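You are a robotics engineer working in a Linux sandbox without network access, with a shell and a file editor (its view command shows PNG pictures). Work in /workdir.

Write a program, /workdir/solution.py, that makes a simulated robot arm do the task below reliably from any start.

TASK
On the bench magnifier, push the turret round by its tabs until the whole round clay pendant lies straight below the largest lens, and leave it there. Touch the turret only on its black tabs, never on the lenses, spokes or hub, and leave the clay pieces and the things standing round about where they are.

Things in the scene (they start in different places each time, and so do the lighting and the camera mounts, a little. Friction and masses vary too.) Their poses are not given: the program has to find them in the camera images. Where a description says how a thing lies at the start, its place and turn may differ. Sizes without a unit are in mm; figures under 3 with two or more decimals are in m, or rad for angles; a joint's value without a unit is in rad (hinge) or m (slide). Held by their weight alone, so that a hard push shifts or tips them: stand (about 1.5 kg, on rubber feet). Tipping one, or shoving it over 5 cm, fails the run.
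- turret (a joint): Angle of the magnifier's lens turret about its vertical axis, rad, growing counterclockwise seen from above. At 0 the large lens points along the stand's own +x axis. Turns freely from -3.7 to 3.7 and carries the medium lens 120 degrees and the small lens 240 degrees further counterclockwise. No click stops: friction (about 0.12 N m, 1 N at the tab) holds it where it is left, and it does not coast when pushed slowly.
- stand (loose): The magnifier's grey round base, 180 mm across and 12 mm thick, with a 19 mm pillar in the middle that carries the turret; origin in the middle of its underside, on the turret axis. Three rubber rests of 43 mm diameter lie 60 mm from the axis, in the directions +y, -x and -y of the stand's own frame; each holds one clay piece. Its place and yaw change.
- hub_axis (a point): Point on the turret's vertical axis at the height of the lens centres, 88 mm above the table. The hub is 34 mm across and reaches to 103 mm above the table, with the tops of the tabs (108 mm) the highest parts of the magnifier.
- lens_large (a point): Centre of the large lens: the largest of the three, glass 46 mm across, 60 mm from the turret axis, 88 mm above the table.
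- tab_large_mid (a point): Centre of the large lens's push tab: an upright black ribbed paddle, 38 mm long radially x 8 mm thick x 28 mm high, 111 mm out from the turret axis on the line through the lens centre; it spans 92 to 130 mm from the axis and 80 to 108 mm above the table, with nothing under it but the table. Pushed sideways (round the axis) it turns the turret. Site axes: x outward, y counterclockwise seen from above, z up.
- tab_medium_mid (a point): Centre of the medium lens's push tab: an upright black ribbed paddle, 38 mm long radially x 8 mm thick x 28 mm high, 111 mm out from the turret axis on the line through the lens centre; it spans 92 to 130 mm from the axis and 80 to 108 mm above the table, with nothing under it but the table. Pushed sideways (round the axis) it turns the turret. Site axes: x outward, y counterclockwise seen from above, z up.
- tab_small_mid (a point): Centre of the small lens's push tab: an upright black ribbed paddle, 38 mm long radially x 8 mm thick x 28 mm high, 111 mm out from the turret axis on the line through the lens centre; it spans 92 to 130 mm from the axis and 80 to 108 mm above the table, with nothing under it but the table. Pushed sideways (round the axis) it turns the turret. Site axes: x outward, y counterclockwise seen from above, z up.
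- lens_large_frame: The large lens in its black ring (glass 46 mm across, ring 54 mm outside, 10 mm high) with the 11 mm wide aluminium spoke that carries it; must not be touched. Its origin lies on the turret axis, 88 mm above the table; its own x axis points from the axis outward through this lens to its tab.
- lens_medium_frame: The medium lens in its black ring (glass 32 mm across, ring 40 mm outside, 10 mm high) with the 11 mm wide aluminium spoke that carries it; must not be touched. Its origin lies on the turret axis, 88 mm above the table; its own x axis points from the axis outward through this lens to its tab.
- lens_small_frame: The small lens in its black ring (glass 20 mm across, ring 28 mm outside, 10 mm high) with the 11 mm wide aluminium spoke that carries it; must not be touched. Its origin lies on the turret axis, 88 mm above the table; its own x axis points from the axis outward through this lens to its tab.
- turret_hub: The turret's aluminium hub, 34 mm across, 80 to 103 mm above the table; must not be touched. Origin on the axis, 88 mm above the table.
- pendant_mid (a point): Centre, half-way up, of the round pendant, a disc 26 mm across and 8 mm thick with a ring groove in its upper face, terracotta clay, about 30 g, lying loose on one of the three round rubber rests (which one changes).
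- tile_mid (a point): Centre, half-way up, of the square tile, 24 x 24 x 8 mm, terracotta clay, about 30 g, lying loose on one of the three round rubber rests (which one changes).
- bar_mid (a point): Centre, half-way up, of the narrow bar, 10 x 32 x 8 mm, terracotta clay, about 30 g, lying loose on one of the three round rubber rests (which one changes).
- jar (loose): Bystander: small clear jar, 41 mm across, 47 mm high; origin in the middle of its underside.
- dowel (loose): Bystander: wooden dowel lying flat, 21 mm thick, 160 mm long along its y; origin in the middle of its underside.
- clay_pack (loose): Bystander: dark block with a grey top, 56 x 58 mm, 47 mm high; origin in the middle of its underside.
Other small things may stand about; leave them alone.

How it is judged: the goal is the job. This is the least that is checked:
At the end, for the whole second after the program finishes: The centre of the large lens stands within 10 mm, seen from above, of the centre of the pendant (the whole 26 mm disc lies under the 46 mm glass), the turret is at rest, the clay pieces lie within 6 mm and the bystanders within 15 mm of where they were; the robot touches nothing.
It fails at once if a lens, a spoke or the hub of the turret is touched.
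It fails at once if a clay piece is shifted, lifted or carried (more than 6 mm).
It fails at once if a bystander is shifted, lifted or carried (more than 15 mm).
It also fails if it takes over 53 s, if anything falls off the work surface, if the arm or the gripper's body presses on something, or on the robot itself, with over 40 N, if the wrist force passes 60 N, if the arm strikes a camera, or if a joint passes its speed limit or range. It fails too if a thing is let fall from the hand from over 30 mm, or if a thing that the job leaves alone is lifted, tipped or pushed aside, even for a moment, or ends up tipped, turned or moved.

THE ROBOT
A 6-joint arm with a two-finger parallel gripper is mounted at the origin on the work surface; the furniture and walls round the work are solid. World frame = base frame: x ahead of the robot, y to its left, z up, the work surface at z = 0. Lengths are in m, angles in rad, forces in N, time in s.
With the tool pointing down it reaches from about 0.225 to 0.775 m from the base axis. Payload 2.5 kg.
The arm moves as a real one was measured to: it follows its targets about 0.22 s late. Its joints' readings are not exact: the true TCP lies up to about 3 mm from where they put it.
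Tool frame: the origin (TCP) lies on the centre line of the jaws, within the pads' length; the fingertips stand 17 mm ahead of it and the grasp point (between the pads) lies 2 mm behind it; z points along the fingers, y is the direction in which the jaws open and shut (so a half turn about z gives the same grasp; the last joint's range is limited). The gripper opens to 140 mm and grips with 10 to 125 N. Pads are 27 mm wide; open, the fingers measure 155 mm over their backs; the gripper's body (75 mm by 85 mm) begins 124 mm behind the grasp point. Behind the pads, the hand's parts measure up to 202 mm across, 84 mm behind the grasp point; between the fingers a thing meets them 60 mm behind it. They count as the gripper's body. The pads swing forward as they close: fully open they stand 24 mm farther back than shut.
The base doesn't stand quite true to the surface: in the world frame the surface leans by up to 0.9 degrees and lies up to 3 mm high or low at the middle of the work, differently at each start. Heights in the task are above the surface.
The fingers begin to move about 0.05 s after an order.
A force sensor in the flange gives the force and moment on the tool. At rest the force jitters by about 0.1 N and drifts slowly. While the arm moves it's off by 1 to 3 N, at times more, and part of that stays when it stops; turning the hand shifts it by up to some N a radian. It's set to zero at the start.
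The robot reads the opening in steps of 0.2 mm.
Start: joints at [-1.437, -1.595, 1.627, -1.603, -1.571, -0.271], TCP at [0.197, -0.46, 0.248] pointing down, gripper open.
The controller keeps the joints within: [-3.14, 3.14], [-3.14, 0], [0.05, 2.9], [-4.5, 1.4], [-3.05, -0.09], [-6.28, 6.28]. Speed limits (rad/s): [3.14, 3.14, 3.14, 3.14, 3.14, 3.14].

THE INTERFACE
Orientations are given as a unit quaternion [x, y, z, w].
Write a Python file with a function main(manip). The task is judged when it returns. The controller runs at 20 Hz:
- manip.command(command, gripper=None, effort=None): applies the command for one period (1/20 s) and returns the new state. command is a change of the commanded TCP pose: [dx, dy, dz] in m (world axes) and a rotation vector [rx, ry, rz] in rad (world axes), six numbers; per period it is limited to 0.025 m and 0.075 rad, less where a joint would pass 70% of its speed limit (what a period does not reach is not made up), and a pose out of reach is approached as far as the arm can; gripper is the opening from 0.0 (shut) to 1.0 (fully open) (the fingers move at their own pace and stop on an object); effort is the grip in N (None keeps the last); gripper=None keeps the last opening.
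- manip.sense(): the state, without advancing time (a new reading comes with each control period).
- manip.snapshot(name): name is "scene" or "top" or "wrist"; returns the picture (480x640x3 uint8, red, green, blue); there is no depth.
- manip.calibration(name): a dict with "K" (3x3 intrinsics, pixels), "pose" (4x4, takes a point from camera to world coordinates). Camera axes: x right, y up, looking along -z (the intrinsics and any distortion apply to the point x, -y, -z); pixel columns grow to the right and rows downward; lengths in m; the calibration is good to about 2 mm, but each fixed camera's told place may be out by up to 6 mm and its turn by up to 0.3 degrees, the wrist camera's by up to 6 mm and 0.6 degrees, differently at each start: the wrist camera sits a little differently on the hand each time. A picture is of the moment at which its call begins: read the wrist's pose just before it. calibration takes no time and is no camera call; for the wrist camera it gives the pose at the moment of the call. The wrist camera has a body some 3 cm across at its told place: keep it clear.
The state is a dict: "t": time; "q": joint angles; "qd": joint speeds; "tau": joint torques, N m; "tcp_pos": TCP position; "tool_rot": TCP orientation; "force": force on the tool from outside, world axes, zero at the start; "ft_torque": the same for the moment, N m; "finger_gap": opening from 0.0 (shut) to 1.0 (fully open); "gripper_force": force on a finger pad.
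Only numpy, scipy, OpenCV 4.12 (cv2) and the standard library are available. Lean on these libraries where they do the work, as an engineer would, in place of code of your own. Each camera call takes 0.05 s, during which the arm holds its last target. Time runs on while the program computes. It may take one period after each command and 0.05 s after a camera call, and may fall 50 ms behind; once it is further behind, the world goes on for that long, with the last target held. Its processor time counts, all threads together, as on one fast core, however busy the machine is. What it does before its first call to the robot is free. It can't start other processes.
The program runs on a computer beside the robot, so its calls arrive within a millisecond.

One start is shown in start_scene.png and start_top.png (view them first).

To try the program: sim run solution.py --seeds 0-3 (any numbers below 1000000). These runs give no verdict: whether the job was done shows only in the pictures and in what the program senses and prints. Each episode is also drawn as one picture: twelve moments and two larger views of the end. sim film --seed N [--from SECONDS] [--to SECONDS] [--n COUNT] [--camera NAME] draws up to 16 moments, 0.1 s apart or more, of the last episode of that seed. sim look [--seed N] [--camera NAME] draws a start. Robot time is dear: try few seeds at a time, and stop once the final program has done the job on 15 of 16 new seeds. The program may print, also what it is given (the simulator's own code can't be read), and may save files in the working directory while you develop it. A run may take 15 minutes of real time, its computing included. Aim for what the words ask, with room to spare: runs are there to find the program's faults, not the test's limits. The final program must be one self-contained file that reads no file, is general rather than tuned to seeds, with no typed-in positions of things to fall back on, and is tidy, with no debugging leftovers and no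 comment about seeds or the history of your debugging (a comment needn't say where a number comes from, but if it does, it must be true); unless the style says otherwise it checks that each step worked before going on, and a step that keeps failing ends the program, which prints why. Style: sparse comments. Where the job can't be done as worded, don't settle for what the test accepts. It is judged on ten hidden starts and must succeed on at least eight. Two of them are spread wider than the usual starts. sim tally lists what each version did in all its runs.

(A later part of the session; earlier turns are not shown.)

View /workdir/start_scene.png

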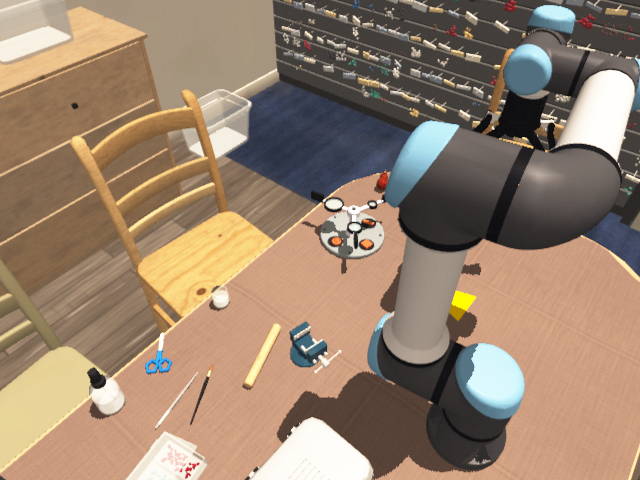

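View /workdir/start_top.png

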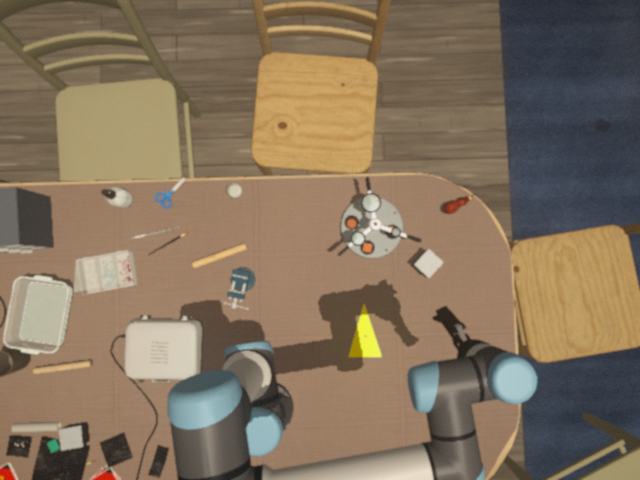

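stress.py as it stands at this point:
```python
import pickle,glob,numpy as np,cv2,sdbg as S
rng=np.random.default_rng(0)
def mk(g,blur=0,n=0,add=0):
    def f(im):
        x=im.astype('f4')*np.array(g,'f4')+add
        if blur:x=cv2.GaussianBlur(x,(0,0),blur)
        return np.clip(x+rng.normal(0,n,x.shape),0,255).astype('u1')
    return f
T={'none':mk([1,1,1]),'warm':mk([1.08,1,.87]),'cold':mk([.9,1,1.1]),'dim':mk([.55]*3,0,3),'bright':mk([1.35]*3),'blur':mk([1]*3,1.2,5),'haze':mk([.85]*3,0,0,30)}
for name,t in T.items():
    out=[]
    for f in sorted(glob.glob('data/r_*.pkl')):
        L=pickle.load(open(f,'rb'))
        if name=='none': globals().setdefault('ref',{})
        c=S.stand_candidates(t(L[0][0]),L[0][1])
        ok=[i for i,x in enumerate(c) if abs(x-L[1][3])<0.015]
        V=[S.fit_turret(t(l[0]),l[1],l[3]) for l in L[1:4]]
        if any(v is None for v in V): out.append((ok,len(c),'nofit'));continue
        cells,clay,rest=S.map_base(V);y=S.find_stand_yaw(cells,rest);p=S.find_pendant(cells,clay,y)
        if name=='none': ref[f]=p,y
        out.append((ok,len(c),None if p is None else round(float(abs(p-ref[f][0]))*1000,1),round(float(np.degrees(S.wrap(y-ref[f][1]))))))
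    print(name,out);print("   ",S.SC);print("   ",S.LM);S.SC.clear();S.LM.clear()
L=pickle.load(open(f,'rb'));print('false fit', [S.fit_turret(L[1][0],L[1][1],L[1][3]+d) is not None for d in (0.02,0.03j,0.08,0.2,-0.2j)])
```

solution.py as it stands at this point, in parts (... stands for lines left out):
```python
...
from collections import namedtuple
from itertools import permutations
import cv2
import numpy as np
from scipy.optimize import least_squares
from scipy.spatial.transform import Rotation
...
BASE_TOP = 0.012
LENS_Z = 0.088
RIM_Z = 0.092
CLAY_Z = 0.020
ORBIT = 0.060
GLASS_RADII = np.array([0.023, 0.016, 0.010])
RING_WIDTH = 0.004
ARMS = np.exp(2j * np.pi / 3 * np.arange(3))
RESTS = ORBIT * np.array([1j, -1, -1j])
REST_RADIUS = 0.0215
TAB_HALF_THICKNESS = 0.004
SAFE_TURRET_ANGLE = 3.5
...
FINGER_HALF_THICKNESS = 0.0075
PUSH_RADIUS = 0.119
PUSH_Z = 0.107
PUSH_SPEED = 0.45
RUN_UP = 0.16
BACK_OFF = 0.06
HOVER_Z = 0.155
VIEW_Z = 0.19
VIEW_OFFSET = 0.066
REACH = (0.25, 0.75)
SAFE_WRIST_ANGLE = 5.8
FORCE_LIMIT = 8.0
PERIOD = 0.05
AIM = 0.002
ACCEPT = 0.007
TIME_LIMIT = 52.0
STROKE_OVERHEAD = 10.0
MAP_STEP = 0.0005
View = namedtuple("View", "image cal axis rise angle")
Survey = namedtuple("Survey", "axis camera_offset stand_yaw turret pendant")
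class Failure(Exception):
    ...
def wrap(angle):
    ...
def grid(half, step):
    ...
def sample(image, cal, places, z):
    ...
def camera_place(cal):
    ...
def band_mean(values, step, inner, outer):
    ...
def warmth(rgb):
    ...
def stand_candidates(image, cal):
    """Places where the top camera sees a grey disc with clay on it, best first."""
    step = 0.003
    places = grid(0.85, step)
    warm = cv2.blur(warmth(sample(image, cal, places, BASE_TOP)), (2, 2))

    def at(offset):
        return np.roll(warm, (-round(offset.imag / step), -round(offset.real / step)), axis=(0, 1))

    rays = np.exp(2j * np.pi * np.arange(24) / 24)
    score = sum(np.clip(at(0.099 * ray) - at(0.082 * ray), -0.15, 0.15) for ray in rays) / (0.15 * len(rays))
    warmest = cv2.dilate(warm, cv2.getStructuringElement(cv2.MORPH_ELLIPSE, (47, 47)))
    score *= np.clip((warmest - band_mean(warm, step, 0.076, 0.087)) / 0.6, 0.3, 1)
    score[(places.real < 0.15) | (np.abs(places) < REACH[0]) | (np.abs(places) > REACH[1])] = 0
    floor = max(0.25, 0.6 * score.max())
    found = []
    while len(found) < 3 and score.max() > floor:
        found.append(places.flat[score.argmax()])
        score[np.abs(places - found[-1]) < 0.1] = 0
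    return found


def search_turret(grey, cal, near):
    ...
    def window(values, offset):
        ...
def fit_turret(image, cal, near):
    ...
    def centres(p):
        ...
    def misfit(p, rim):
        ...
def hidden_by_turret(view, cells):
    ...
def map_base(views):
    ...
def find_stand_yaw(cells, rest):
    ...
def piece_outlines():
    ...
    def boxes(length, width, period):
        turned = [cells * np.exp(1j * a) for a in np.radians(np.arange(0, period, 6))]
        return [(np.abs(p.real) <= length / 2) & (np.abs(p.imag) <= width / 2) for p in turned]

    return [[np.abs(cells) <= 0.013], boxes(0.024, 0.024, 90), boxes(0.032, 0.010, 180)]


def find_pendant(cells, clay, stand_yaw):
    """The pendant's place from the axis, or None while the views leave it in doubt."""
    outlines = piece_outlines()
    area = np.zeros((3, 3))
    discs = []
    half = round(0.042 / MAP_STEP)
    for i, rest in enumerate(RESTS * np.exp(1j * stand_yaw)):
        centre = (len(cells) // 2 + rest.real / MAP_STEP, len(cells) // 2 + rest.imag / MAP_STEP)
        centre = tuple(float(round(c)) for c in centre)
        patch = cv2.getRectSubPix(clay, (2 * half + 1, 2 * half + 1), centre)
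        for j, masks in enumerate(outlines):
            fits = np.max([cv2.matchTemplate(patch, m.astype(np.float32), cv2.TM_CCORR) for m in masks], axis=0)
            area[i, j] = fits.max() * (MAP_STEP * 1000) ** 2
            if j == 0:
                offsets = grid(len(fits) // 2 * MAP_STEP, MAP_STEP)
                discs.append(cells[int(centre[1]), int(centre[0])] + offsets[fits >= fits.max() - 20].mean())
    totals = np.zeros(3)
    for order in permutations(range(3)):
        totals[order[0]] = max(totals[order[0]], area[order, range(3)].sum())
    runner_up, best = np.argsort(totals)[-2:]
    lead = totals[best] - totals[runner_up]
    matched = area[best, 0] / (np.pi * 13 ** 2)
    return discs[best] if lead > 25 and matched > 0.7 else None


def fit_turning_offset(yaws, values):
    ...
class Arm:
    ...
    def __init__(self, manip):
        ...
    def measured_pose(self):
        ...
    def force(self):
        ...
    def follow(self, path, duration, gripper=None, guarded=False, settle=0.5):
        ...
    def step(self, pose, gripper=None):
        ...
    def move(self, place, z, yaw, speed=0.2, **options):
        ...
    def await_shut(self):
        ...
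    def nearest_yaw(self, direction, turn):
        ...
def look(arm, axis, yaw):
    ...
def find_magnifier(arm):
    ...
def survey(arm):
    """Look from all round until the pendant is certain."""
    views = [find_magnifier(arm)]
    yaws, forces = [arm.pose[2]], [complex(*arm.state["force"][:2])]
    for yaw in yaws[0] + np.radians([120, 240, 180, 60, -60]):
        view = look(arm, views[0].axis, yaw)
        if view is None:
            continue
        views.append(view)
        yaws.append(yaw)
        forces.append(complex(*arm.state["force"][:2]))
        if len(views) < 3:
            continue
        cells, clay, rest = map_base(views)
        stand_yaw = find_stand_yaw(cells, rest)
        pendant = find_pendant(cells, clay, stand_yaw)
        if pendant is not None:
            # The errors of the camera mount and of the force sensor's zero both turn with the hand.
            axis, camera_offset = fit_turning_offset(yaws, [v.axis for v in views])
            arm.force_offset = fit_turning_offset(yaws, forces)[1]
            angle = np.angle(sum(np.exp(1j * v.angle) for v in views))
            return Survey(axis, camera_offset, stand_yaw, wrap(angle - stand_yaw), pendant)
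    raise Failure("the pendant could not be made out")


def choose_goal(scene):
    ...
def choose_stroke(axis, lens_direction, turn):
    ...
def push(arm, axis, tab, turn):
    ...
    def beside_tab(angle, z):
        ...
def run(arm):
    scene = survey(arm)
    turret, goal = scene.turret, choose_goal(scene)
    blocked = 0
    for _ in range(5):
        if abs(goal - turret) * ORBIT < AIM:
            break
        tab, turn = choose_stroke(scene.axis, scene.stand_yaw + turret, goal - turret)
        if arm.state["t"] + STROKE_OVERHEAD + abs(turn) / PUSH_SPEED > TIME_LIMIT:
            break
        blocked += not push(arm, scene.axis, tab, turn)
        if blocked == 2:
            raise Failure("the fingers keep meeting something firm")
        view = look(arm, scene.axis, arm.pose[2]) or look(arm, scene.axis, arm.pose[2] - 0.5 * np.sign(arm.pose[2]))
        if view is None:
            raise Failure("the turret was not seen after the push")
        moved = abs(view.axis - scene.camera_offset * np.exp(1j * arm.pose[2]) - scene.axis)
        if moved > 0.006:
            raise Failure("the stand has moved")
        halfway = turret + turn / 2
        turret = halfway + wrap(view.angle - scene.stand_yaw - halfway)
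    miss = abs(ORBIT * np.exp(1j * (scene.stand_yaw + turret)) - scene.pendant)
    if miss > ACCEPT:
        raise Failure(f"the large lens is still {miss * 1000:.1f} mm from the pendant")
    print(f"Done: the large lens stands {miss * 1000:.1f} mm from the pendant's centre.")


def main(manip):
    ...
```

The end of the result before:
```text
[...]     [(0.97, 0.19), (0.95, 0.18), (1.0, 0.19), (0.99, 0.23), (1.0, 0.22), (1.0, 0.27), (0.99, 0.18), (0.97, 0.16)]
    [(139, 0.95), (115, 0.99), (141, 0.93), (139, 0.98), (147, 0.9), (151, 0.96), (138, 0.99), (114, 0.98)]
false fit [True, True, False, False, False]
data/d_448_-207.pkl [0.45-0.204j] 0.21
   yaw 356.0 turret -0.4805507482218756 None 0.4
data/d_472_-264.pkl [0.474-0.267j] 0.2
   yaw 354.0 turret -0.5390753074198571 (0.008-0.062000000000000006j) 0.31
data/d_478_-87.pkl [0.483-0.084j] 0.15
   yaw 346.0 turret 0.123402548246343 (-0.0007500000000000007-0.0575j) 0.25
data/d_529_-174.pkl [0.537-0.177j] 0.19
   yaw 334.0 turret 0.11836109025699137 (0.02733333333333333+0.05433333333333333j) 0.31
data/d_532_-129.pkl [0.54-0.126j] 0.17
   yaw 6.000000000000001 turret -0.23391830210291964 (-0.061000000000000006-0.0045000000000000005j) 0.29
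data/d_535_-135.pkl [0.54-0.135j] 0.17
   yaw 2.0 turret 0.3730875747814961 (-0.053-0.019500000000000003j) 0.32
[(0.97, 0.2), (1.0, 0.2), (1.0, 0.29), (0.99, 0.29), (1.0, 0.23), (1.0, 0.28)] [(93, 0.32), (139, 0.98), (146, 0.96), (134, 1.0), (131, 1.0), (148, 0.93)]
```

```bash
cd /workdir; python3 - <<'E'
s=open('solution.py').read()
s=s.replace("BASE_TOP)), (2, 2))","BASE_TOP)), (3, 3))")
s=s.replace("def find_pendant(cells, clay, stand_yaw):","def find_pendant(cells, clay, stand_yaw, least_match):").replace("matched > 0.7 else","matched > least_match else")
s=s.replace("find_pendant(cells, clay, stand_yaw)\n","find_pendant(cells, clay, stand_yaw, least_match=0.7 if len(views) < 5 else 0.45)\n")
open('solution.py','w').write(s)
t=s.replace("if len(views) < 3:","if len(views) < 6:").replace("    for _ in range(5):","    for n in range(5):").replace("push(arm, scene.axis, tab, turn)\n","push(arm, scene.axis, tab, turn + (0.1 if n == 0 else 0))\n").replace("        halfway = turret + turn / 2\n","        halfway = turret + turn / 2\n        print('t', arm.state['t'], 'turn', turn, 'left', goal - halfway - wrap(view.angle - scene.stand_yaw - halfway), arm.state['q'])\n")
open('variant.py','w').write(t)
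E
sed -i 's/find_pendant(cells,clay,y)/find_pendant(cells,clay,y,0.7)/; s/sdbg as S/solution as S/; s/;print("   ",S.SC).*//' stress.py; python3 stress.py; sim run variant.py --seeds 1,2
```

```bash
cd /workdir; cat solution.py
```

```text
none [([0], 1, 0.0, 0), ([0], 1, 0.0, 0), ([0], 1, 0.0, 0), ([0], 1, 0.0, 0), ([0], 1, 0.0, 0), ([0], 1, 0.0, 0), ([0], 1, 0.0, 0), ([0], 1, 0.0, 0)]
warm [([0], 1, 0.0, 0), ([0], 1, 0.2, 0), ([0], 1, 0.3, 0), ([0], 1, 0.0, 0), ([0], 1, 0.0, 0), ([0], 1, 0.0, 0), ([0], 1, 0.2, 0), ([0], 1, 0.0, 0)]
cold [([0], 1, 0.1, 0), ([0], 1, 0.2, 0), ([0], 1, 0.3, 0), ([0], 1, 0.0, 0), ([0], 1, 0.3, 0), ([0], 1, 0.0, 0), ([0], 1, 0.1, 0), ([0], 1, 0.2, 0)]
dim [([0], 1, 0.1, 1), ([0], 1, 0.2, -2), ([0], 1, 0.3, 0), ([0], 1, 0.0, 0), ([0], 1, 0.0, 0), ([0], 1, 0.0, -1), ([0], 1, 0.2, 0), ([0], 1, 0.2, 0)]
bright [([0], 1, 0.3, 0), ([0], 1, 0.0, 0), ([0], 1, None, 0), ([0], 1, 0.1, 0), ([0], 1, 0.2, 0), ([0], 1, 0.0, 0), ([0], 1, 0.1, 0), ([0], 1, 0.0, 0)]
blur [([0], 1, 0.3, 0), ([0], 1, 0.2, -1), ([0], 1, 0.6, 0), ([0], 1, 0.2, 0), ([0], 1, 0.4, 0), ([0], 1, 0.1, -1), ([0], 1, 0.2, 0), ([0], 1, 0.3, -1)]
haze [([0], 1, 0.3, 0), ([0], 1, 0.1, -1), ([0], 1, 0.2, 1), ([0], 1, 0.2, 0), ([0], 1, 0.0, 0), ([0], 1, 0.0, 0), ([0], 1, 0.1, 0), ([0], 1, 0.2, 0)]
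false fit [True, True, False, False, False]
seed 1: ran (40.16 s, 0.16 s of it while the program computed)
  peaks (forces smoothed over 0.04 s; joint_speed as a share of its limit): {'wrist_N': 1.52, 'joint_speed': 0.48}
  printed:
    t 29.5583 turn -2.935720618227499 left -0.11440556566987126 [-0.366816 -1.425084  1.595916 -1.74162  -1.5708    4.631532]
    t 38.8083 turn -0.11440556566987148 left -0.008397345746481655 [-0.568356 -1.587984  1.770324 -1.75308  -1.570788  2.435448]
    Done: the large lens stands 1.3 mm from the pendant's centre.
seed 2: ran (37.11 s, 0.16 s of it while the program computed)
  peaks (forces smoothed over 0.04 s; joint_speed as a share of its limit): {'wrist_N': 1.84, 'joint_speed': 0.45}
  printed:
    t 27.5583 turn 1.4417263948500105 left -0.09743975600302024 [-0.503472 -1.301352  1.4442   -1.713612 -1.5708   -0.60162 ]
    t 35.7583 turn -0.09743975600302024 left -0.0005099779608273014 [-0.501768 -1.302504  1.4457   -1.713948 -1.570788 -0.61992 ]
    Done: the large lens stands 0.7 mm from the pendant's centre.
seed 1 drawn, picture: /workdir/pics/film_17_1.png
seed 2 drawn, picture: /workdir/pics/film_17_2.png
2 run
```

```text
"""Push the bench magnifier's turret round until the large lens stands over the round pendant.

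Places on the table are complex numbers x + iy, in metres.
"""
from collections import namedtuple
from itertools import permutations

import cv2
import numpy as np
from scipy.optimize import least_squares
from scipy.spatial.transform import Rotation

# Magnifier
BASE_TOP = 0.012
LENS_Z = 0.088
RIM_Z = 0.092
CLAY_Z = 0.020
ORBIT = 0.060
GLASS_RADII = np.array([0.023, 0.016, 0.010])
RING_WIDTH = 0.004
ARMS = np.exp(2j * np.pi / 3 * np.arange(3))
RESTS = ORBIT * np.array([1j, -1, -1j])
REST_RADIUS = 0.0215
TAB_HALF_THICKNESS = 0.004
SAFE_TURRET_ANGLE = 3.5

# Hand
FINGER_HALF_THICKNESS = 0.0075
PUSH_RADIUS = 0.119
PUSH_Z = 0.107
PUSH_SPEED = 0.45
RUN_UP = 0.16
BACK_OFF = 0.06
HOVER_Z = 0.155
VIEW_Z = 0.19
VIEW_OFFSET = 0.066
REACH = (0.25, 0.75)
SAFE_WRIST_ANGLE = 5.8
FORCE_LIMIT = 8.0
PERIOD = 0.05

AIM = 0.002
ACCEPT = 0.007
TIME_LIMIT = 52.0
STROKE_OVERHEAD = 10.0
MAP_STEP = 0.0005

View = namedtuple("View", "image cal axis rise angle")
Survey = namedtuple("Survey", "axis camera_offset stand_yaw turret pendant")


class Failure(Exception):
    pass


def wrap(angle):
    return (angle + np.pi) % (2 * np.pi) - np.pi


def grid(half, step):
    ticks = np.arange(-round(half / step), round(half / step) + 1) * step
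    return ticks[None, :] + 1j * ticks[:, None]


def sample(image, cal, places, z):
    """The picture's values at a 2-D array of places at height z."""
    points = np.dstack([places.real, places.imag, np.full(places.shape, z)])
    pose = np.asarray(cal["pose"])
    rays = ((points - pose[:3, 3]) @ pose[:3, :3] * [1, -1, -1]) @ np.asarray(cal["K"]).T
    pixels = (rays[..., :2] / rays[..., 2:]).astype(np.float32)
    return cv2.remap(image.astype(np.float32), pixels, None, cv2.INTER_LINEAR)


def camera_place(cal):
    x, y, z = np.asarray(cal["pose"])[:3, 3]
    return complex(x, y), z


def band_mean(values, step, inner, outer):
    radius = np.abs(grid(outer, step))
    kernel = ((radius >= inner) & (radius <= outer)).astype(np.float32)
    return cv2.filter2D(values.astype(np.float32), -1, kernel / kernel.sum())


def warmth(rgb):
    """Red against blue; the colour of the light only adds a constant."""
    return np.log((rgb[..., 0] + 25) / (rgb[..., 2] + 25))


def stand_candidates(image, cal):
    """Places where the top camera sees a grey disc with clay on it, best first."""
    step = 0.003
    places = grid(0.85, step)
    warm = cv2.blur(warmth(sample(image, cal, places, BASE_TOP)), (3, 3))

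    def at(offset):
        return np.roll(warm, (-round(offset.imag / step), -round(offset.real / step)), axis=(0, 1))

    rays = np.exp(2j * np.pi * np.arange(24) / 24)
    score = sum(np.clip(at(0.099 * ray) - at(0.082 * ray), -0.15, 0.15) for ray in rays) / (0.15 * len(rays))
    warmest = cv2.dilate(warm, cv2.getStructuringElement(cv2.MORPH_ELLIPSE, (47, 47)))
    score *= np.clip((warmest - band_mean(warm, step, 0.076, 0.087)) / 0.6, 0.3, 1)
    score[(places.real < 0.15) | (np.abs(places) < REACH[0]) | (np.abs(places) > REACH[1])] = 0
    floor = max(0.25, 0.6 * score.max())
    found = []
    while len(found) < 3 and score.max() > floor:
        found.append(places.flat[score.argmax()])
        score[np.abs(places - found[-1]) < 0.1] = 0
    return found


def search_turret(grey, cal, near):
    """Axis and angle that best put three bright glasses inside three black rings."""
    step, span = 0.0015, 24
    places = near + grid(0.135, step)
    flat = np.log(sample(grey, cal, places, RIM_Z) + 30)
    contrast = [band_mean(flat, step, r - 0.005, r - 0.001) - band_mean(flat, step, r, r + RING_WIDTH)
                for r in GLASS_RADII]
    mid = len(places) // 2

    def window(values, offset):
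        row, col = mid + round(offset.imag / step), mid + round(offset.real / step)
        return values[row - span:row + span + 1, col - span:col + span + 1]

    angles = np.radians(np.arange(0, 360, 2))
    scores = np.array([sum(window(c, ORBIT * arm * np.exp(1j * a)) for c, arm in zip(contrast, ARMS))
                       for a in angles])
    k, row, col = np.unravel_index(scores.argmax(), scores.shape)
    return window(places, 0j)[row, col], angles[k]


def fit_turret(image, cal, near):
    """Fit the turret to the rims of its three glasses; None if it is not in the picture."""
    grey = cv2.cvtColor(image, cv2.COLOR_RGB2GRAY)
    axis, angle = search_turret(grey, cal, near)
    arms, radii = np.repeat(ARMS, 48), np.repeat(GLASS_RADII, 48)
    rays = np.tile(np.exp(2j * np.pi * np.arange(48) / 48), 3)
    along = np.linspace(-0.004, 0.004, 41)

    def centres(p):
        return complex(p[0], p[1]) + p[3] * ORBIT * arms * np.exp(1j * p[2])

    def misfit(p, rim):
        return (np.abs(rim - centres(p)) - p[3] * radii - p[4]) * 1000

    p = np.array([axis.real, axis.imag, angle, 1.0, 0.0])
    for _ in range(2):
        lines = centres(p)[:, None] + rays[:, None] * (p[3] * radii[:, None] + along)
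        profile = cv2.GaussianBlur(sample(grey, cal, lines, RIM_Z), (9, 1), 2)
        rim = lines[np.arange(len(lines)), np.gradient(profile, axis=1).argmin(axis=1)]
        p = least_squares(misfit, p, args=(rim,), loss="cauchy", f_scale=0.4, x_scale="jac").x
    on_rim = (np.abs(misfit(p, rim)) < 0.8).reshape(3, -1).mean(axis=1)
    if on_rim.min() < 0.6 or abs(p[3] - 1) > 0.07:
        return None
    nadir, height = camera_place(cal)
    axis = nadir + (complex(p[0], p[1]) - nadir) / p[3]
    return View(image, cal, axis, (height - RIM_Z) * (1 - 1 / p[3]), p[2])


def hidden_by_turret(view, cells):
    """Which cells (places from the axis, at the clay's height) the turret hides in this view."""
    nadir, height = camera_place(view.cal)
    margin = 0.0015
    hidden = np.zeros(cells.shape, bool)
    for z in (0.080, 0.083, 0.093, 0.101, 0.108):
        share = (z - CLAY_Z) / (height - view.rise - CLAY_Z)
        crossing = (cells + share * (nadir - view.axis - cells)) * np.exp(-1j * view.angle)
        hidden |= np.abs(crossing) < 0.017 + margin
        for arm, radius in zip(ARMS, GLASS_RADII):
            p = crossing / arm
            spoke_or_tab = (np.abs(p.imag) < 0.0055 + margin) & (p.real < 0.130 + margin)
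            if 0.083 <= z <= 0.093:
                hidden |= spoke_or_tab & (p.real > 0)
                hidden |= np.abs(p - ORBIT) < radius + RING_WIDTH + margin
            else:
                hidden |= spoke_or_tab & (p.real > 0.092 - margin)
    return hidden


def map_base(views):
    """Fuse the views into maps of the clay and of the rests: positive there, negative not, 0 unseen."""
    cells = grid(0.105, MAP_STEP)
    on_base = (np.abs(cells) > 0.030) & (np.abs(cells) < 0.085)
    clay = np.full(cells.shape, np.inf)
    rest, count = np.zeros(cells.shape), np.zeros(cells.shape)
    for view in views:
        seen = on_base.copy()
        seen[on_base] = ~hidden_by_turret(view, cells[on_base])
        rgb = sample(view.image, view.cal, view.axis + cells, CLAY_Z + view.rise)
        warm = warmth(rgb)
        is_clay = np.clip((warm - np.median(warm[seen]) - 0.27) / 0.16, 0, 1)
        # The least over the views drops the pieces' side faces, which each view sees elsewhere.
        clay[seen] = np.minimum(clay, 2 * is_clay - 1)[seen]
        darkness = np.clip((90 - rgb.max(axis=-1)) / 40, 0, 1)
        rest += seen * (np.maximum(darkness, is_clay) - 0.25)
        count += seen
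    clay[count == 0] = 0
    return cells, clay.astype(np.float32), rest / np.maximum(count, 1)


def find_stand_yaw(cells, rest):
    cover = band_mean(rest, MAP_STEP, 0, REST_RADIUS)
    yaws = np.radians(np.arange(360))
    spots = np.exp(1j * yaws)[:, None] * RESTS / MAP_STEP + (1 + 1j) * (len(cells) // 2)
    return yaws[cover[np.rint(spots.imag).astype(int), np.rint(spots.real).astype(int)].sum(axis=1).argmax()]


def piece_outlines():
    """Masks of the pendant, the tile and the bar, each in all its turns."""
    cells = grid(0.018, MAP_STEP)

    def boxes(length, width, period):
        turned = [cells * np.exp(1j * a) for a in np.radians(np.arange(0, period, 6))]
        return [(np.abs(p.real) <= length / 2) & (np.abs(p.imag) <= width / 2) for p in turned]

    return [[np.abs(cells) <= 0.013], boxes(0.024, 0.024, 90), boxes(0.032, 0.010, 180)]


def find_pendant(cells, clay, stand_yaw, least_match):
    """The pendant's place from the axis, or None while the views leave it in doubt."""
    outlines = piece_outlines()
    area = np.zeros((3, 3))
    discs = []
    half = round(0.042 / MAP_STEP)
    for i, rest in enumerate(RESTS * np.exp(1j * stand_yaw)):
        centre = (len(cells) // 2 + rest.real / MAP_STEP, len(cells) // 2 + rest.imag / MAP_STEP)
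        centre = tuple(float(round(c)) for c in centre)
        patch = cv2.getRectSubPix(clay, (2 * half + 1, 2 * half + 1), centre)
        for j, masks in enumerate(outlines):
            fits = np.max([cv2.matchTemplate(patch, m.astype(np.float32), cv2.TM_CCORR) for m in masks], axis=0)
            area[i, j] = fits.max() * (MAP_STEP * 1000) ** 2
            if j == 0:
                offsets = grid(len(fits) // 2 * MAP_STEP, MAP_STEP)
                discs.append(cells[int(centre[1]), int(centre[0])] + offsets[fits >= fits.max() - 20].mean())
    totals = np.zeros(3)
    for order in permutations(range(3)):
        totals[order[0]] = max(totals[order[0]], area[order, range(3)].sum())
    runner_up, best = np.argsort(totals)[-2:]
    lead = totals[best] - totals[runner_up]
    matched = area[best, 0] / (np.pi * 13 ** 2)
    return discs[best] if lead > 25 and matched > least_match else None


def fit_turning_offset(yaws, values):
    """Split readings into a fixed part and a part that turns with the hand."""
    basis = np.column_stack([np.ones(len(yaws)), np.exp(1j * np.array(yaws))])
    return np.linalg.lstsq(basis, np.array(values), rcond=None)[0]


class Arm:
    """Moves the hand, always pointing down; poses are (place, z, yaw), with yaw unwrapped."""

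    def __init__(self, manip):
        self.manip = manip
        self.state = manip.sense()
        self.pose = self.measured_pose()
        self.force_offset = 0j

    def measured_pose(self):
        x, y, z = self.state["tcp_pos"]
        tool_x = Rotation.from_quat(self.state["tool_rot"]).apply([1, 0, 0])
        return complex(x, y), z, np.arctan2(tool_x[1], tool_x[0])

    def force(self):
        fx, fy, fz = self.state["force"]
        level = complex(fx, fy) - self.force_offset * np.exp(1j * self.measured_pose()[2])
        return np.array([level.real, level.imag, fz])

    def follow(self, path, duration, gripper=None, guarded=False, settle=0.5):
        """Run along path(0..1); if guarded, stop and return False on meeting a firm obstacle."""
        steps = int(np.ceil(max(duration, 0.4) / PERIOD))
        unloaded = self.force()
        for k in range(1, steps + round(settle / PERIOD) + 1):
            u = min(k / steps, 1)
            self.step(path(u * u * (3 - 2 * u)), gripper)
            if guarded and np.linalg.norm(self.force() - unloaded) > FORCE_LIMIT:
                place, z, yaw = self.measured_pose()
                self.step((place, z, self.pose[2] + wrap(yaw - self.pose[2])))
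                return False
        place, z, yaw = self.measured_pose()
        if np.hypot(abs(place - self.pose[0]), z - self.pose[1]) > 0.004 or abs(wrap(yaw - self.pose[2])) > 0.04:
            raise Failure("the arm did not reach its target")
        return True

    def step(self, pose, gripper=None):
        shift, lift, turn = (new - old for new, old in zip(pose, self.pose))
        self.state = self.manip.command([shift.real, shift.imag, lift, 0, 0, turn], gripper=gripper)
        self.pose = pose

    def move(self, place, z, yaw, speed=0.2, **options):
        start, goal = self.pose, (place, z, yaw)
        duration = max(np.hypot(abs(place - start[0]), z - start[1]) / speed, abs(yaw - start[2]) / 0.9)
        return self.follow(lambda u: tuple(a + u * (b - a) for a, b in zip(start, goal)), duration, **options)

    def await_shut(self):
        for _ in range(60):
            if self.state["finger_gap"] < 0.01:
                return
            self.step(self.pose)
        raise Failure("the fingers did not shut")

    def nearest_yaw(self, direction, turn):
        """The yaw along a direction, either way round, that leaves the wrist room for a turn."""
        yaws = direction + np.pi * np.arange(-5, 6)
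        wrist = self.state["q"][5] - (yaws - self.pose[2])
        free = np.maximum(np.abs(wrist), np.abs(wrist - turn)) < SAFE_WRIST_ANGLE
        return min(yaws[free], key=lambda yaw: abs(yaw - self.pose[2]))


def look(arm, axis, yaw):
    """See the turret at a slant, so that its lenses uncover what lies below them."""
    arm.move(axis + VIEW_OFFSET * np.exp(1j * yaw), VIEW_Z, yaw, gripper=1.0)
    cal = arm.manip.calibration("wrist")
    image = arm.manip.snapshot("wrist")
    view = fit_turret(image, cal, axis)
    return view


def find_magnifier(arm):
    cal = arm.manip.calibration("top")
    image = arm.manip.snapshot("top")
    for place in stand_candidates(image, cal):
        for yaw in arm.pose[2], arm.pose[2] - 0.5:
            view = look(arm, place, yaw)
            if view:
                return view
    raise Failure("the magnifier was not found")


def survey(arm):
    """Look from all round until the pendant is certain."""
    views = [find_magnifier(arm)]
    yaws, forces = [arm.pose[2]], [complex(*arm.state["force"][:2])]
    for yaw in yaws[0] + np.radians([120, 240, 180, 60, -60]):
        view = look(arm, views[0].axis, yaw)
        if view is None:
            continue
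        views.append(view)
        yaws.append(yaw)
        forces.append(complex(*arm.state["force"][:2]))
        if len(views) < 3:
            continue
        cells, clay, rest = map_base(views)
        stand_yaw = find_stand_yaw(cells, rest)
        pendant = find_pendant(cells, clay, stand_yaw, least_match=0.7 if len(views) < 5 else 0.45)
        if pendant is not None:
            # The errors of the camera mount and of the force sensor's zero both turn with the hand.
            axis, camera_offset = fit_turning_offset(yaws, [v.axis for v in views])
            arm.force_offset = fit_turning_offset(yaws, forces)[1]
            angle = np.angle(sum(np.exp(1j * v.angle) for v in views))
            return Survey(axis, camera_offset, stand_yaw, wrap(angle - stand_yaw), pendant)
    raise Failure("the pendant could not be made out")


def choose_goal(scene):
    """The nearest turret angle that covers the pendant and keeps off the end stops."""
    goals = wrap(np.angle(scene.pendant) - scene.stand_yaw) + 2 * np.pi * np.array([-1, 0, 1])
    return min(goals[np.abs(goals) < SAFE_TURRET_ANGLE], key=lambda goal: abs(goal - scene.turret))


def choose_stroke(axis, lens_direction, turn):
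    """The direction of the tab that is easiest to reach, and as much of the turn as can be made with it."""
    tabs = lens_direction + np.angle(ARMS)
    for share in (1, 0.75, 0.5, 0.25):
        arcs = tabs[:, None] + np.linspace(-RUN_UP * np.sign(turn), share * turn, 30)
        distance = np.abs(axis + PUSH_RADIUS * np.exp(1j * arcs))
        room = np.minimum(distance - REACH[0], REACH[1] - distance).min(axis=1)
        if room.max() > 0:
            return tabs[room.argmax()], share * turn
    raise Failure("no tab is within reach")


def push(arm, axis, tab, turn):
    """Lower the shut fingers beside a tab and sweep it round; False if they meet something firm."""
    side = np.sign(turn)
    contact = PUSH_RADIUS - 1j * side * (TAB_HALF_THICKNESS + FINGER_HALF_THICKNESS)
    yaw = arm.nearest_yaw(tab, turn)

    def beside_tab(angle, z):
        return axis + contact * np.exp(1j * (tab + angle)), z, yaw + angle

    start = -side * RUN_UP
    arm.move(*beside_tab(start, HOVER_Z), gripper=0.0)
    arm.await_shut()
    done = arm.move(*beside_tab(start, PUSH_Z), speed=0.05, guarded=True)
    if done:
        sweep = turn - start
        done = arm.follow(lambda u: beside_tab(start + u * sweep, PUSH_Z), 0.8 + abs(sweep) / PUSH_SPEED, guarded=True)
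        arm.move(*beside_tab(arm.pose[2] - yaw - side * BACK_OFF, PUSH_Z))
    arm.move(arm.pose[0], VIEW_Z, arm.pose[2])
    return done


def run(arm):
    scene = survey(arm)
    turret, goal = scene.turret, choose_goal(scene)
    blocked = 0
    for _ in range(5):
        if abs(goal - turret) * ORBIT < AIM:
            break
        tab, turn = choose_stroke(scene.axis, scene.stand_yaw + turret, goal - turret)
        if arm.state["t"] + STROKE_OVERHEAD + abs(turn) / PUSH_SPEED > TIME_LIMIT:
            break
        blocked += not push(arm, scene.axis, tab, turn)
        if blocked == 2:
            raise Failure("the fingers keep meeting something firm")
        view = look(arm, scene.axis, arm.pose[2]) or look(arm, scene.axis, arm.pose[2] - 0.5 * np.sign(arm.pose[2]))
        if view is None:
            raise Failure("the turret was not seen after the push")
        moved = abs(view.axis - scene.camera_offset * np.exp(1j * arm.pose[2]) - scene.axis)
        if moved > 0.006:
            raise Failure("the stand has moved")
        halfway = turret + turn / 2
        turret = halfway + wrap(view.angle - scene.stand_yaw - halfway)
    miss = abs(ORBIT * np.exp(1j * (scene.stand_yaw + turret)) - scene.pendant)
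    if miss > ACCEPT:
        raise Failure(f"the large lens is still {miss * 1000:.1f} mm from the pendant")
    print(f"Done: the large lens stands {miss * 1000:.1f} mm from the pendant's centre.")


def main(manip):
    try:
        run(Arm(manip))
    except Failure as failure:
        print(f"Stopped: {failure}.")
```

```bash
cd /workdir; python3 - <<'E'
s=open('solution.py').read()
s=s.replace("LENS_Z = 0.088\n","").replace("    view = fit_turret(image, cal, axis)\n    return view\n","    return fit_turret(image, cal, axis)\n")
s=s.replace("SAFE_WRIST_ANGLE = 5.8","SAFE_WRIST_ANGLE = 5.6")
s=s.replace("PUSH_SPEED = 0.45\nRUN_UP = 0.16\nBACK_OFF = 0.06\n","PUSH_SPEED = 0.45  # rad/s round the turret axis\nRUN_UP = 0.16  # rad\nBACK_OFF = 0.06  # rad\n")
s=s.replace("    p = np.array([axis.real, axis.imag, angle, 1.0, 0.0])\n","    p = np.array([axis.real, axis.imag, angle, 1.0, 0.0])  # x, y, angle, scale, rim bias\n")
s=s.replace("""        view = look(arm, scene.axis, arm.pose[2]) or look(arm, scene.axis, arm.pose[2] - 0.5 * np.sign(arm.pose[2]))
""","""        yaw = arm.pose[2]
        view = look(arm, scene.axis, yaw) or look(arm, scene.axis, yaw - 0.5 * np.sign(yaw))
""")
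s=s.replace("""        done = arm.follow(lambda u: beside_tab(start + u * sweep, PUSH_Z), 0.8 + abs(sweep) / PUSH_SPEED, guarded=True)
""","""        duration = 0.8 + abs(sweep) / PUSH_SPEED
        done = arm.follow(lambda u: beside_tab(start + u * sweep, PUSH_Z), duration, guarded=True)
""")
open('solution.py','w').write(s)
open('sdbg.py','w').write(s.replace("    if on_rim.min()","    print(on_rim.round(2),end=' ')\n    if on_rim.min()"))
E
python3 -c "
import pickle,glob,sdbg as S
for f in glob.glob('data/r_*'):
    L=pickle.load(open(f,'rb'))
    [S.fit_turret(l[0],l[1],l[3]) for l in L[1:] if l[3] is not None];print()
"; sim run solution.py --seeds 100-107
```

```text
[1.   0.81 1.  ] [0.98 1.   0.92] [0.83 1.   1.  ] [1.   1.   0.98] 
[1.   0.96 1.  ] [1.   1.   0.98] [1.   0.96 1.  ] [0.98 1.   1.  ] 
[1.   0.96 1.  ] [1.   1.   0.96] [0.94 1.   1.  ] [1.   1.   0.88] 
[1. 1. 1.] [1.   1.   0.85] [0.77 1.   1.  ] [1.   0.94 1.  ] 
[1.   0.94 1.  ] [1. 1. 1.] [1. 1. 1.] [0.94 1.   1.  ] 
[0.96 0.83 1.  ] [1.   1.   0.94] [0.96 1.   1.  ] [1.   1.   0.73] 
[1. 1. 1.] [1.   1.   0.94] [0.94 1.   1.  ] [1. 1. 1.] 
[1.   0.94 1.  ] [0.98 1.   0.83] [0.92 1.   1.  ] [1.   1.   0.98] 
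seed 100: ran (23.4 s, 0.1 s of it while the program computed)
  peaks (forces smoothed over 0.04 s; joint_speed as a share of its limit): {'wrist_N': 1.54, 'joint_speed': 0.45}
  printed:
    Done: the large lens stands 0.6 mm from the pendant's centre.
seed 101: ran (24.05 s, 0.15 s of it while the program computed)
  peaks (forces smoothed over 0.04 s; joint_speed as a share of its limit): {'wrist_N': 1.55, 'joint_speed': 0.46}
  printed:
    Done: the large lens stands 3.0 mm from the pendant's centre.
seed 102: ran (20.08 s, 0.18 s of it while the program computed)
  peaks (forces smoothed over 0.04 s; joint_speed as a share of its limit): {'wrist_N': 1.79, 'joint_speed': 0.49}
  printed:
    Done: the large lens stands 3.7 mm from the pendant's centre.
seed 103: ran (25.76 s, 0.16 s of it while the program computed)
  peaks (forces smoothed over 0.04 s; joint_speed as a share of its limit): {'wrist_N': 1.77, 'joint_speed': 0.45}
  printed:
    Done: the large lens stands 1.2 mm from the pendant's centre.
seed 104: ran (19.61 s, 0.11 s of it while the program computed)
  peaks (forces smoothed over 0.04 s; joint_speed as a share of its limit): {'wrist_N': 1.72, 'joint_speed': 0.46}
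  printed:
    Done: the large lens stands 3.6 mm from the pendant's centre.
seed 105: ran (23.7 s, 0.1 s of it while the program computed)
  peaks (forces smoothed over 0.04 s; joint_speed as a share of its limit): {'wrist_N': 1.72, 'joint_speed': 0.48}
  printed:
    Done: the large lens stands 1.1 mm from the pendant's centre.
seed 106: ran (19.52 s, 0.17 s of it while the program computed)
  peaks (forces smoothed over 0.04 s; joint_speed as a share of its limit): {'wrist_N': 1.76, 'joint_speed': 0.46}
  printed:
    Done: the large lens stands 1.2 mm from the pendant's centre.
seed 107: ran (20.61 s, 0.16 s of it while the program computed)
  peaks (forces smoothed over 0.04 s; joint_speed as a share of its limit): {'wrist_N': 1.79, 'joint_speed': 0.48}
  printed:
    Done: the large lens stands 0.9 mm from the pendant's centre.
seed 100 drawn, picture: /workdir/pics/film_25_100.png
seed 101 drawn, picture: /workdir/pics/film_25_101.png
seed 102 drawn, picture: /workdir/pics/film_25_102.png
seed 103 drawn, picture: /workdir/pics/film_25_103.png
seed 104 drawn, picture: /workdir/pics/film_25_104.png
seed 105 drawn, picture: /workdir/pics/film_25_105.png
seed 106 drawn, picture: /workdir/pics/film_25_106.png
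seed 107 drawn, picture: /workdir/pics/film_25_107.png
8 run
```

```bash
cd /workdir; sim run solution.py --seeds 108-115; python3 -c "
import cv2,numpy as np,glob
t=[]
for s in range(100,116):
    im=cv2.imread(glob.glob(f'pics/film_*_{s}.png')[0])[675+140:675+420,150:450]
    im=cv2.resize(cv2.convertScaleAbs(im,alpha=1.25),None,fx=1.5,fy=1.5,interpolation=cv2.INTER_CUBIC)
    cv2.putText(im,str(s),(5,22),0,0.8,(0,255,255),2);t.append(im)
cv2.imwrite('m.png',np.vstack([np.hstack(t[i:i+4]) for i in range(0,16,4)]))"
```

View /workdir/m.png

```text
seed 108: ran (20.06 s, 0.11 s of it while the program computed)
  peaks (forces smoothed over 0.04 s; joint_speed as a share of its limit): {'wrist_N': 1.61, 'joint_speed': 0.47}
  printed:
    Done: the large lens stands 1.9 mm from the pendant's centre.
seed 109: ran (24.04 s, 0.14 s of it while the program computed)
  peaks (forces smoothed over 0.04 s; joint_speed as a share of its limit): {'wrist_N': 1.73, 'joint_speed': 0.46}
  printed:
    Done: the large lens stands 2.0 mm from the pendant's centre.
seed 110: ran (21.96 s, 0.11 s of it while the program computed)
  peaks (forces smoothed over 0.04 s; joint_speed as a share of its limit): {'wrist_N': 1.64, 'joint_speed': 0.49}
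  printed:
    Done: the large lens stands 0.6 mm from the pendant's centre.
seed 111: ran (20.09 s, 0.24 s of it while the program computed)
  peaks (forces smoothed over 0.04 s; joint_speed as a share of its limit): {'wrist_N': 1.71, 'joint_speed': 0.48}
  printed:
    Done: the large lens stands 3.2 mm from the pendant's centre.
seed 112: ran (19.04 s, 0.09 s of it while the program computed)
  peaks (forces smoothed over 0.04 s; joint_speed as a share of its limit): {'wrist_N': 1.56, 'joint_speed': 0.45}
  printed:
    Done: the large lens stands 2.2 mm from the pendant's centre.
seed 113: ran (21.16 s, 0.11 s of it while the program computed)
  peaks (forces smoothed over 0.04 s; joint_speed as a share of its limit): {'wrist_N': 1.62, 'joint_speed': 0.45}
  printed:
    Done: the large lens stands 0.9 mm from the pendant's centre.
seed 114: ran (21.6 s, 0.2 s of it while the program computed)
  peaks (forces smoothed over 0.04 s; joint_speed as a share of its limit): {'wrist_N': 1.47, 'joint_speed': 0.46}
  printed:
    Done: the large lens stands 1.6 mm from the pendant's centre.
seed 115: ran (28.58 s, 0.18 s of it while the program computed)
  peaks (forces smoothed over 0.04 s; joint_speed as a share of its limit): {'wrist_N': 1.84, 'joint_speed': 0.45}
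  printed:
    Done: the large lens stands 1.3 mm from the pendant's centre.
seed 108 drawn, picture: /workdir/pics/film_33_108.png
seed 109 drawn, picture: /workdir/pics/film_33_109.png
seed 110 drawn, picture: /workdir/pics/film_33_110.png
seed 111 drawn, picture: /workdir/pics/film_33_111.png
seed 112 drawn, picture: /workdir/pics/film_33_112.png
seed 113 drawn, picture: /workdir/pics/film_33_113.png
seed 114 drawn, picture: /workdir/pics/film_33_114.png
seed 115 drawn, picture: /workdir/pics/film_33_115.png
8 run
```

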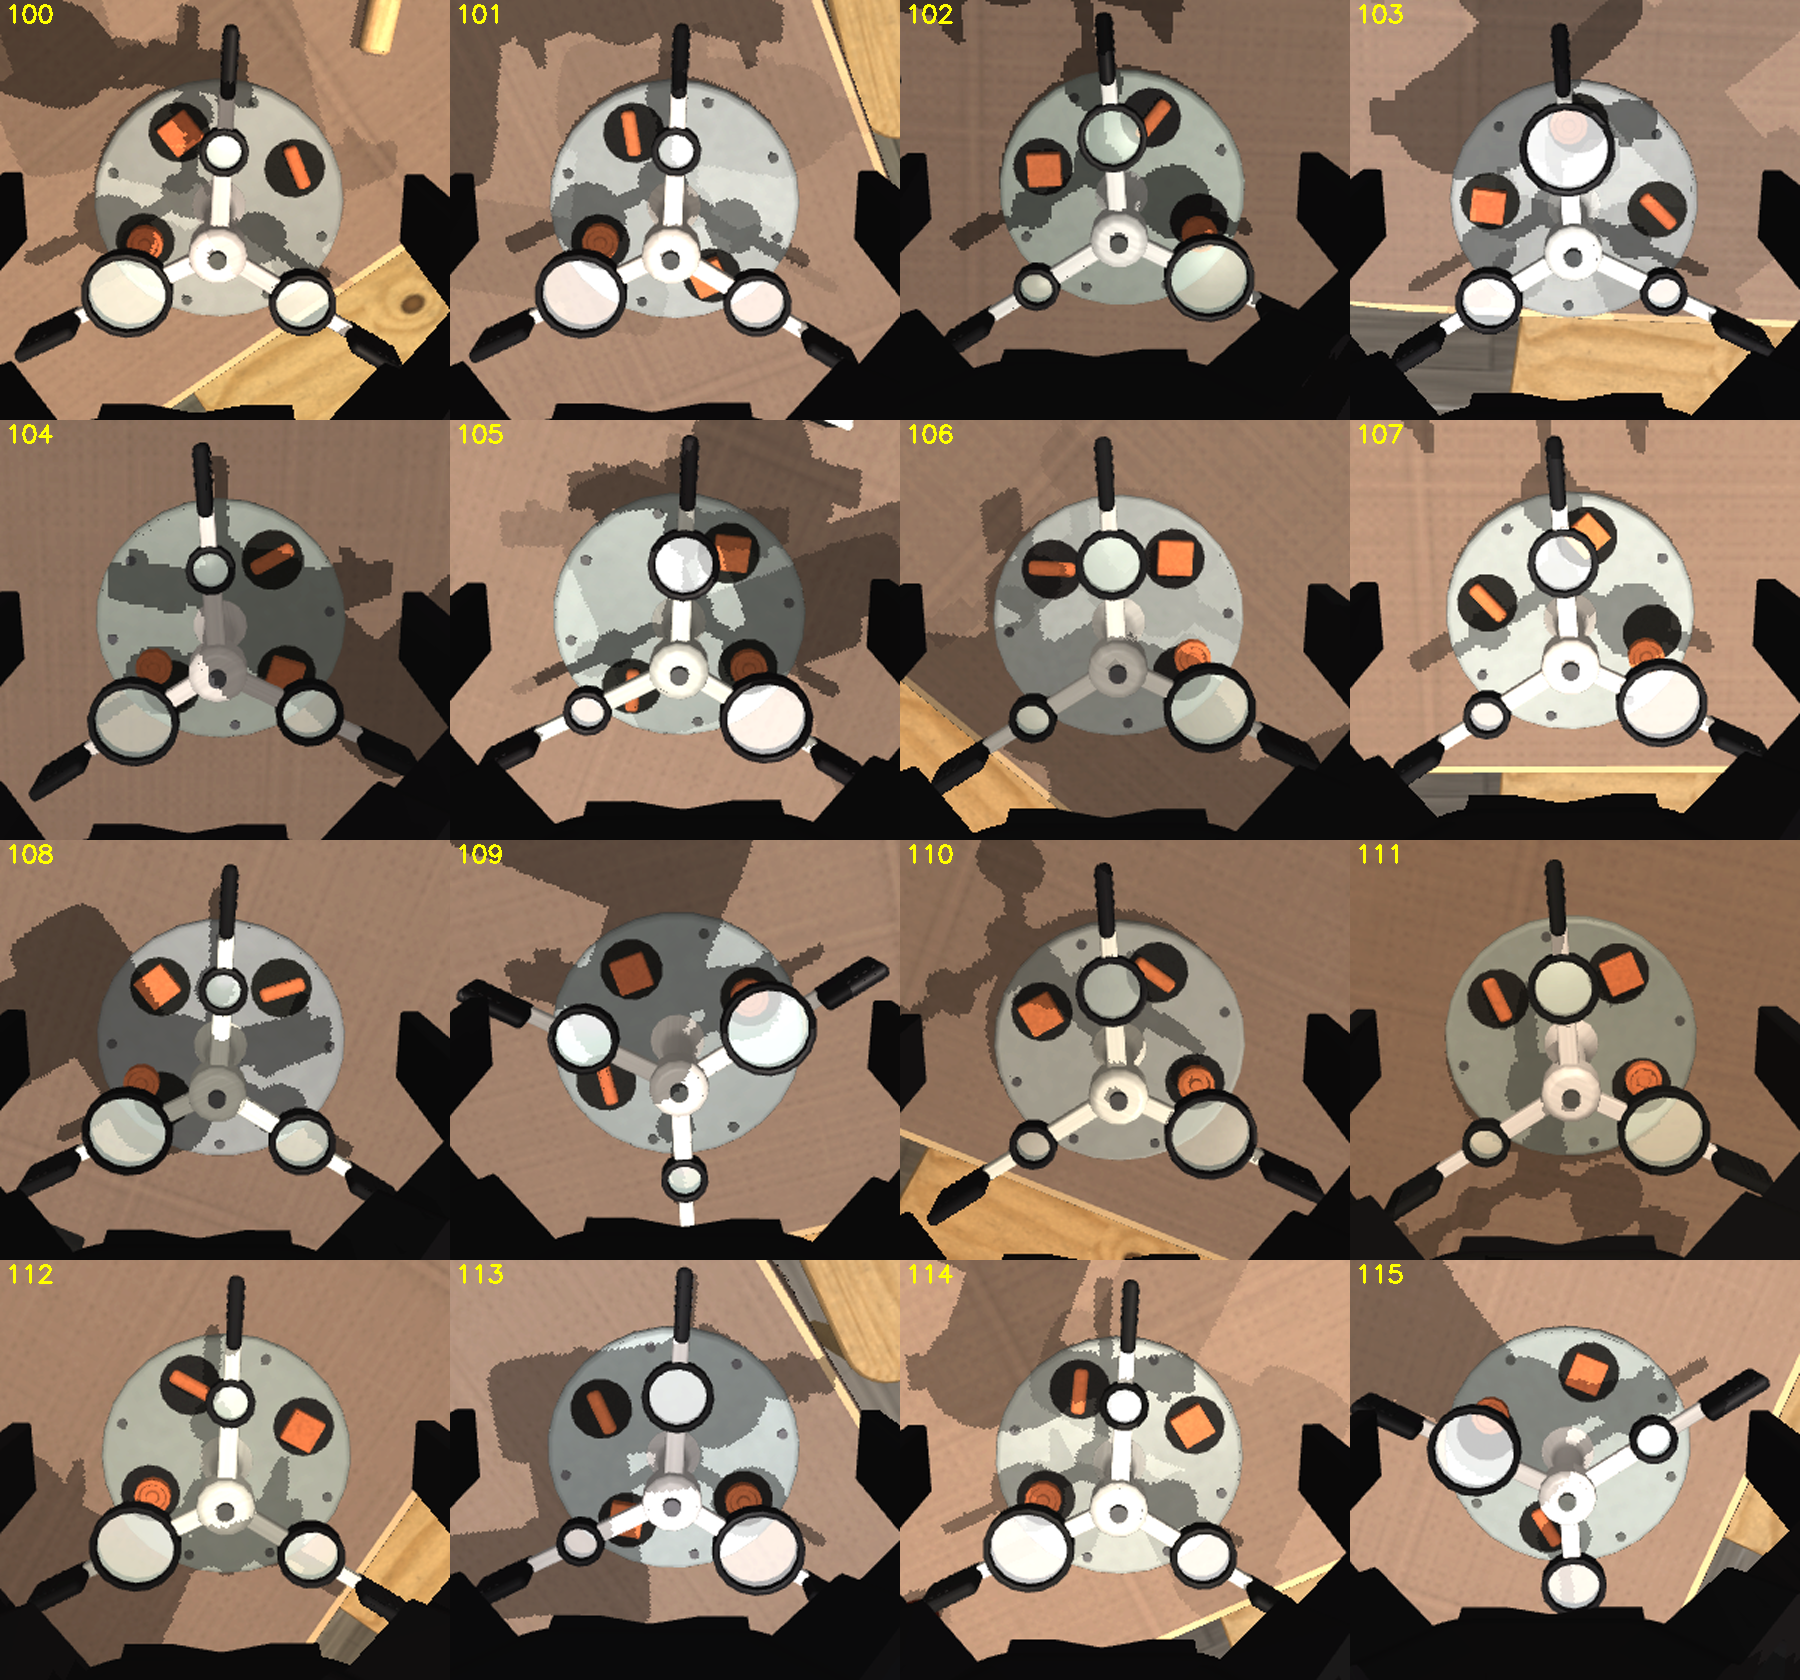

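```bash
cd /workdir; sim tally; grep -nE "DBG|LOG|seed|pickle|open\(" solution.py; rm -f variant.py sdbg.py probe?.py cov.py reg.py off.py stress.py m.png m2.png; rm -rf data __pycache__; ls
```

```text
version 1, probe0.py: 1 runs, on seeds 0; peak wrist force 0 N, highest fall 0 mm, largest shift of a thing to be left alone 0 mm
version 2, probe1.py: 6 runs, on seeds 0-5; peak wrist force 1 N, highest fall 0 mm, largest shift of a thing to be left alone 0 mm
version 3, solution.py: 2 runs, on seeds 0,3; peak wrist force 2 N, highest fall 0 mm, largest shift of a thing to be left alone 0 mm
version 4, solution.py: 6 runs, on seeds 5-10; peak wrist force 2 N, highest fall 0 mm, largest shift of a thing to be left alone 0 mm
version 5, variant.py: 2 runs, on seeds 1-2; peak wrist force 2 N, highest fall 0 mm, largest shift of a thing to be left alone 0 mm
version 6, solution.py as it stands: 16 runs, on seeds 100-115; peak wrist force 2 N, highest fall 0 mm, largest shift of a thing to be left alone 0 mm
pics
solution.py
start_scene.png
start_top.png
```

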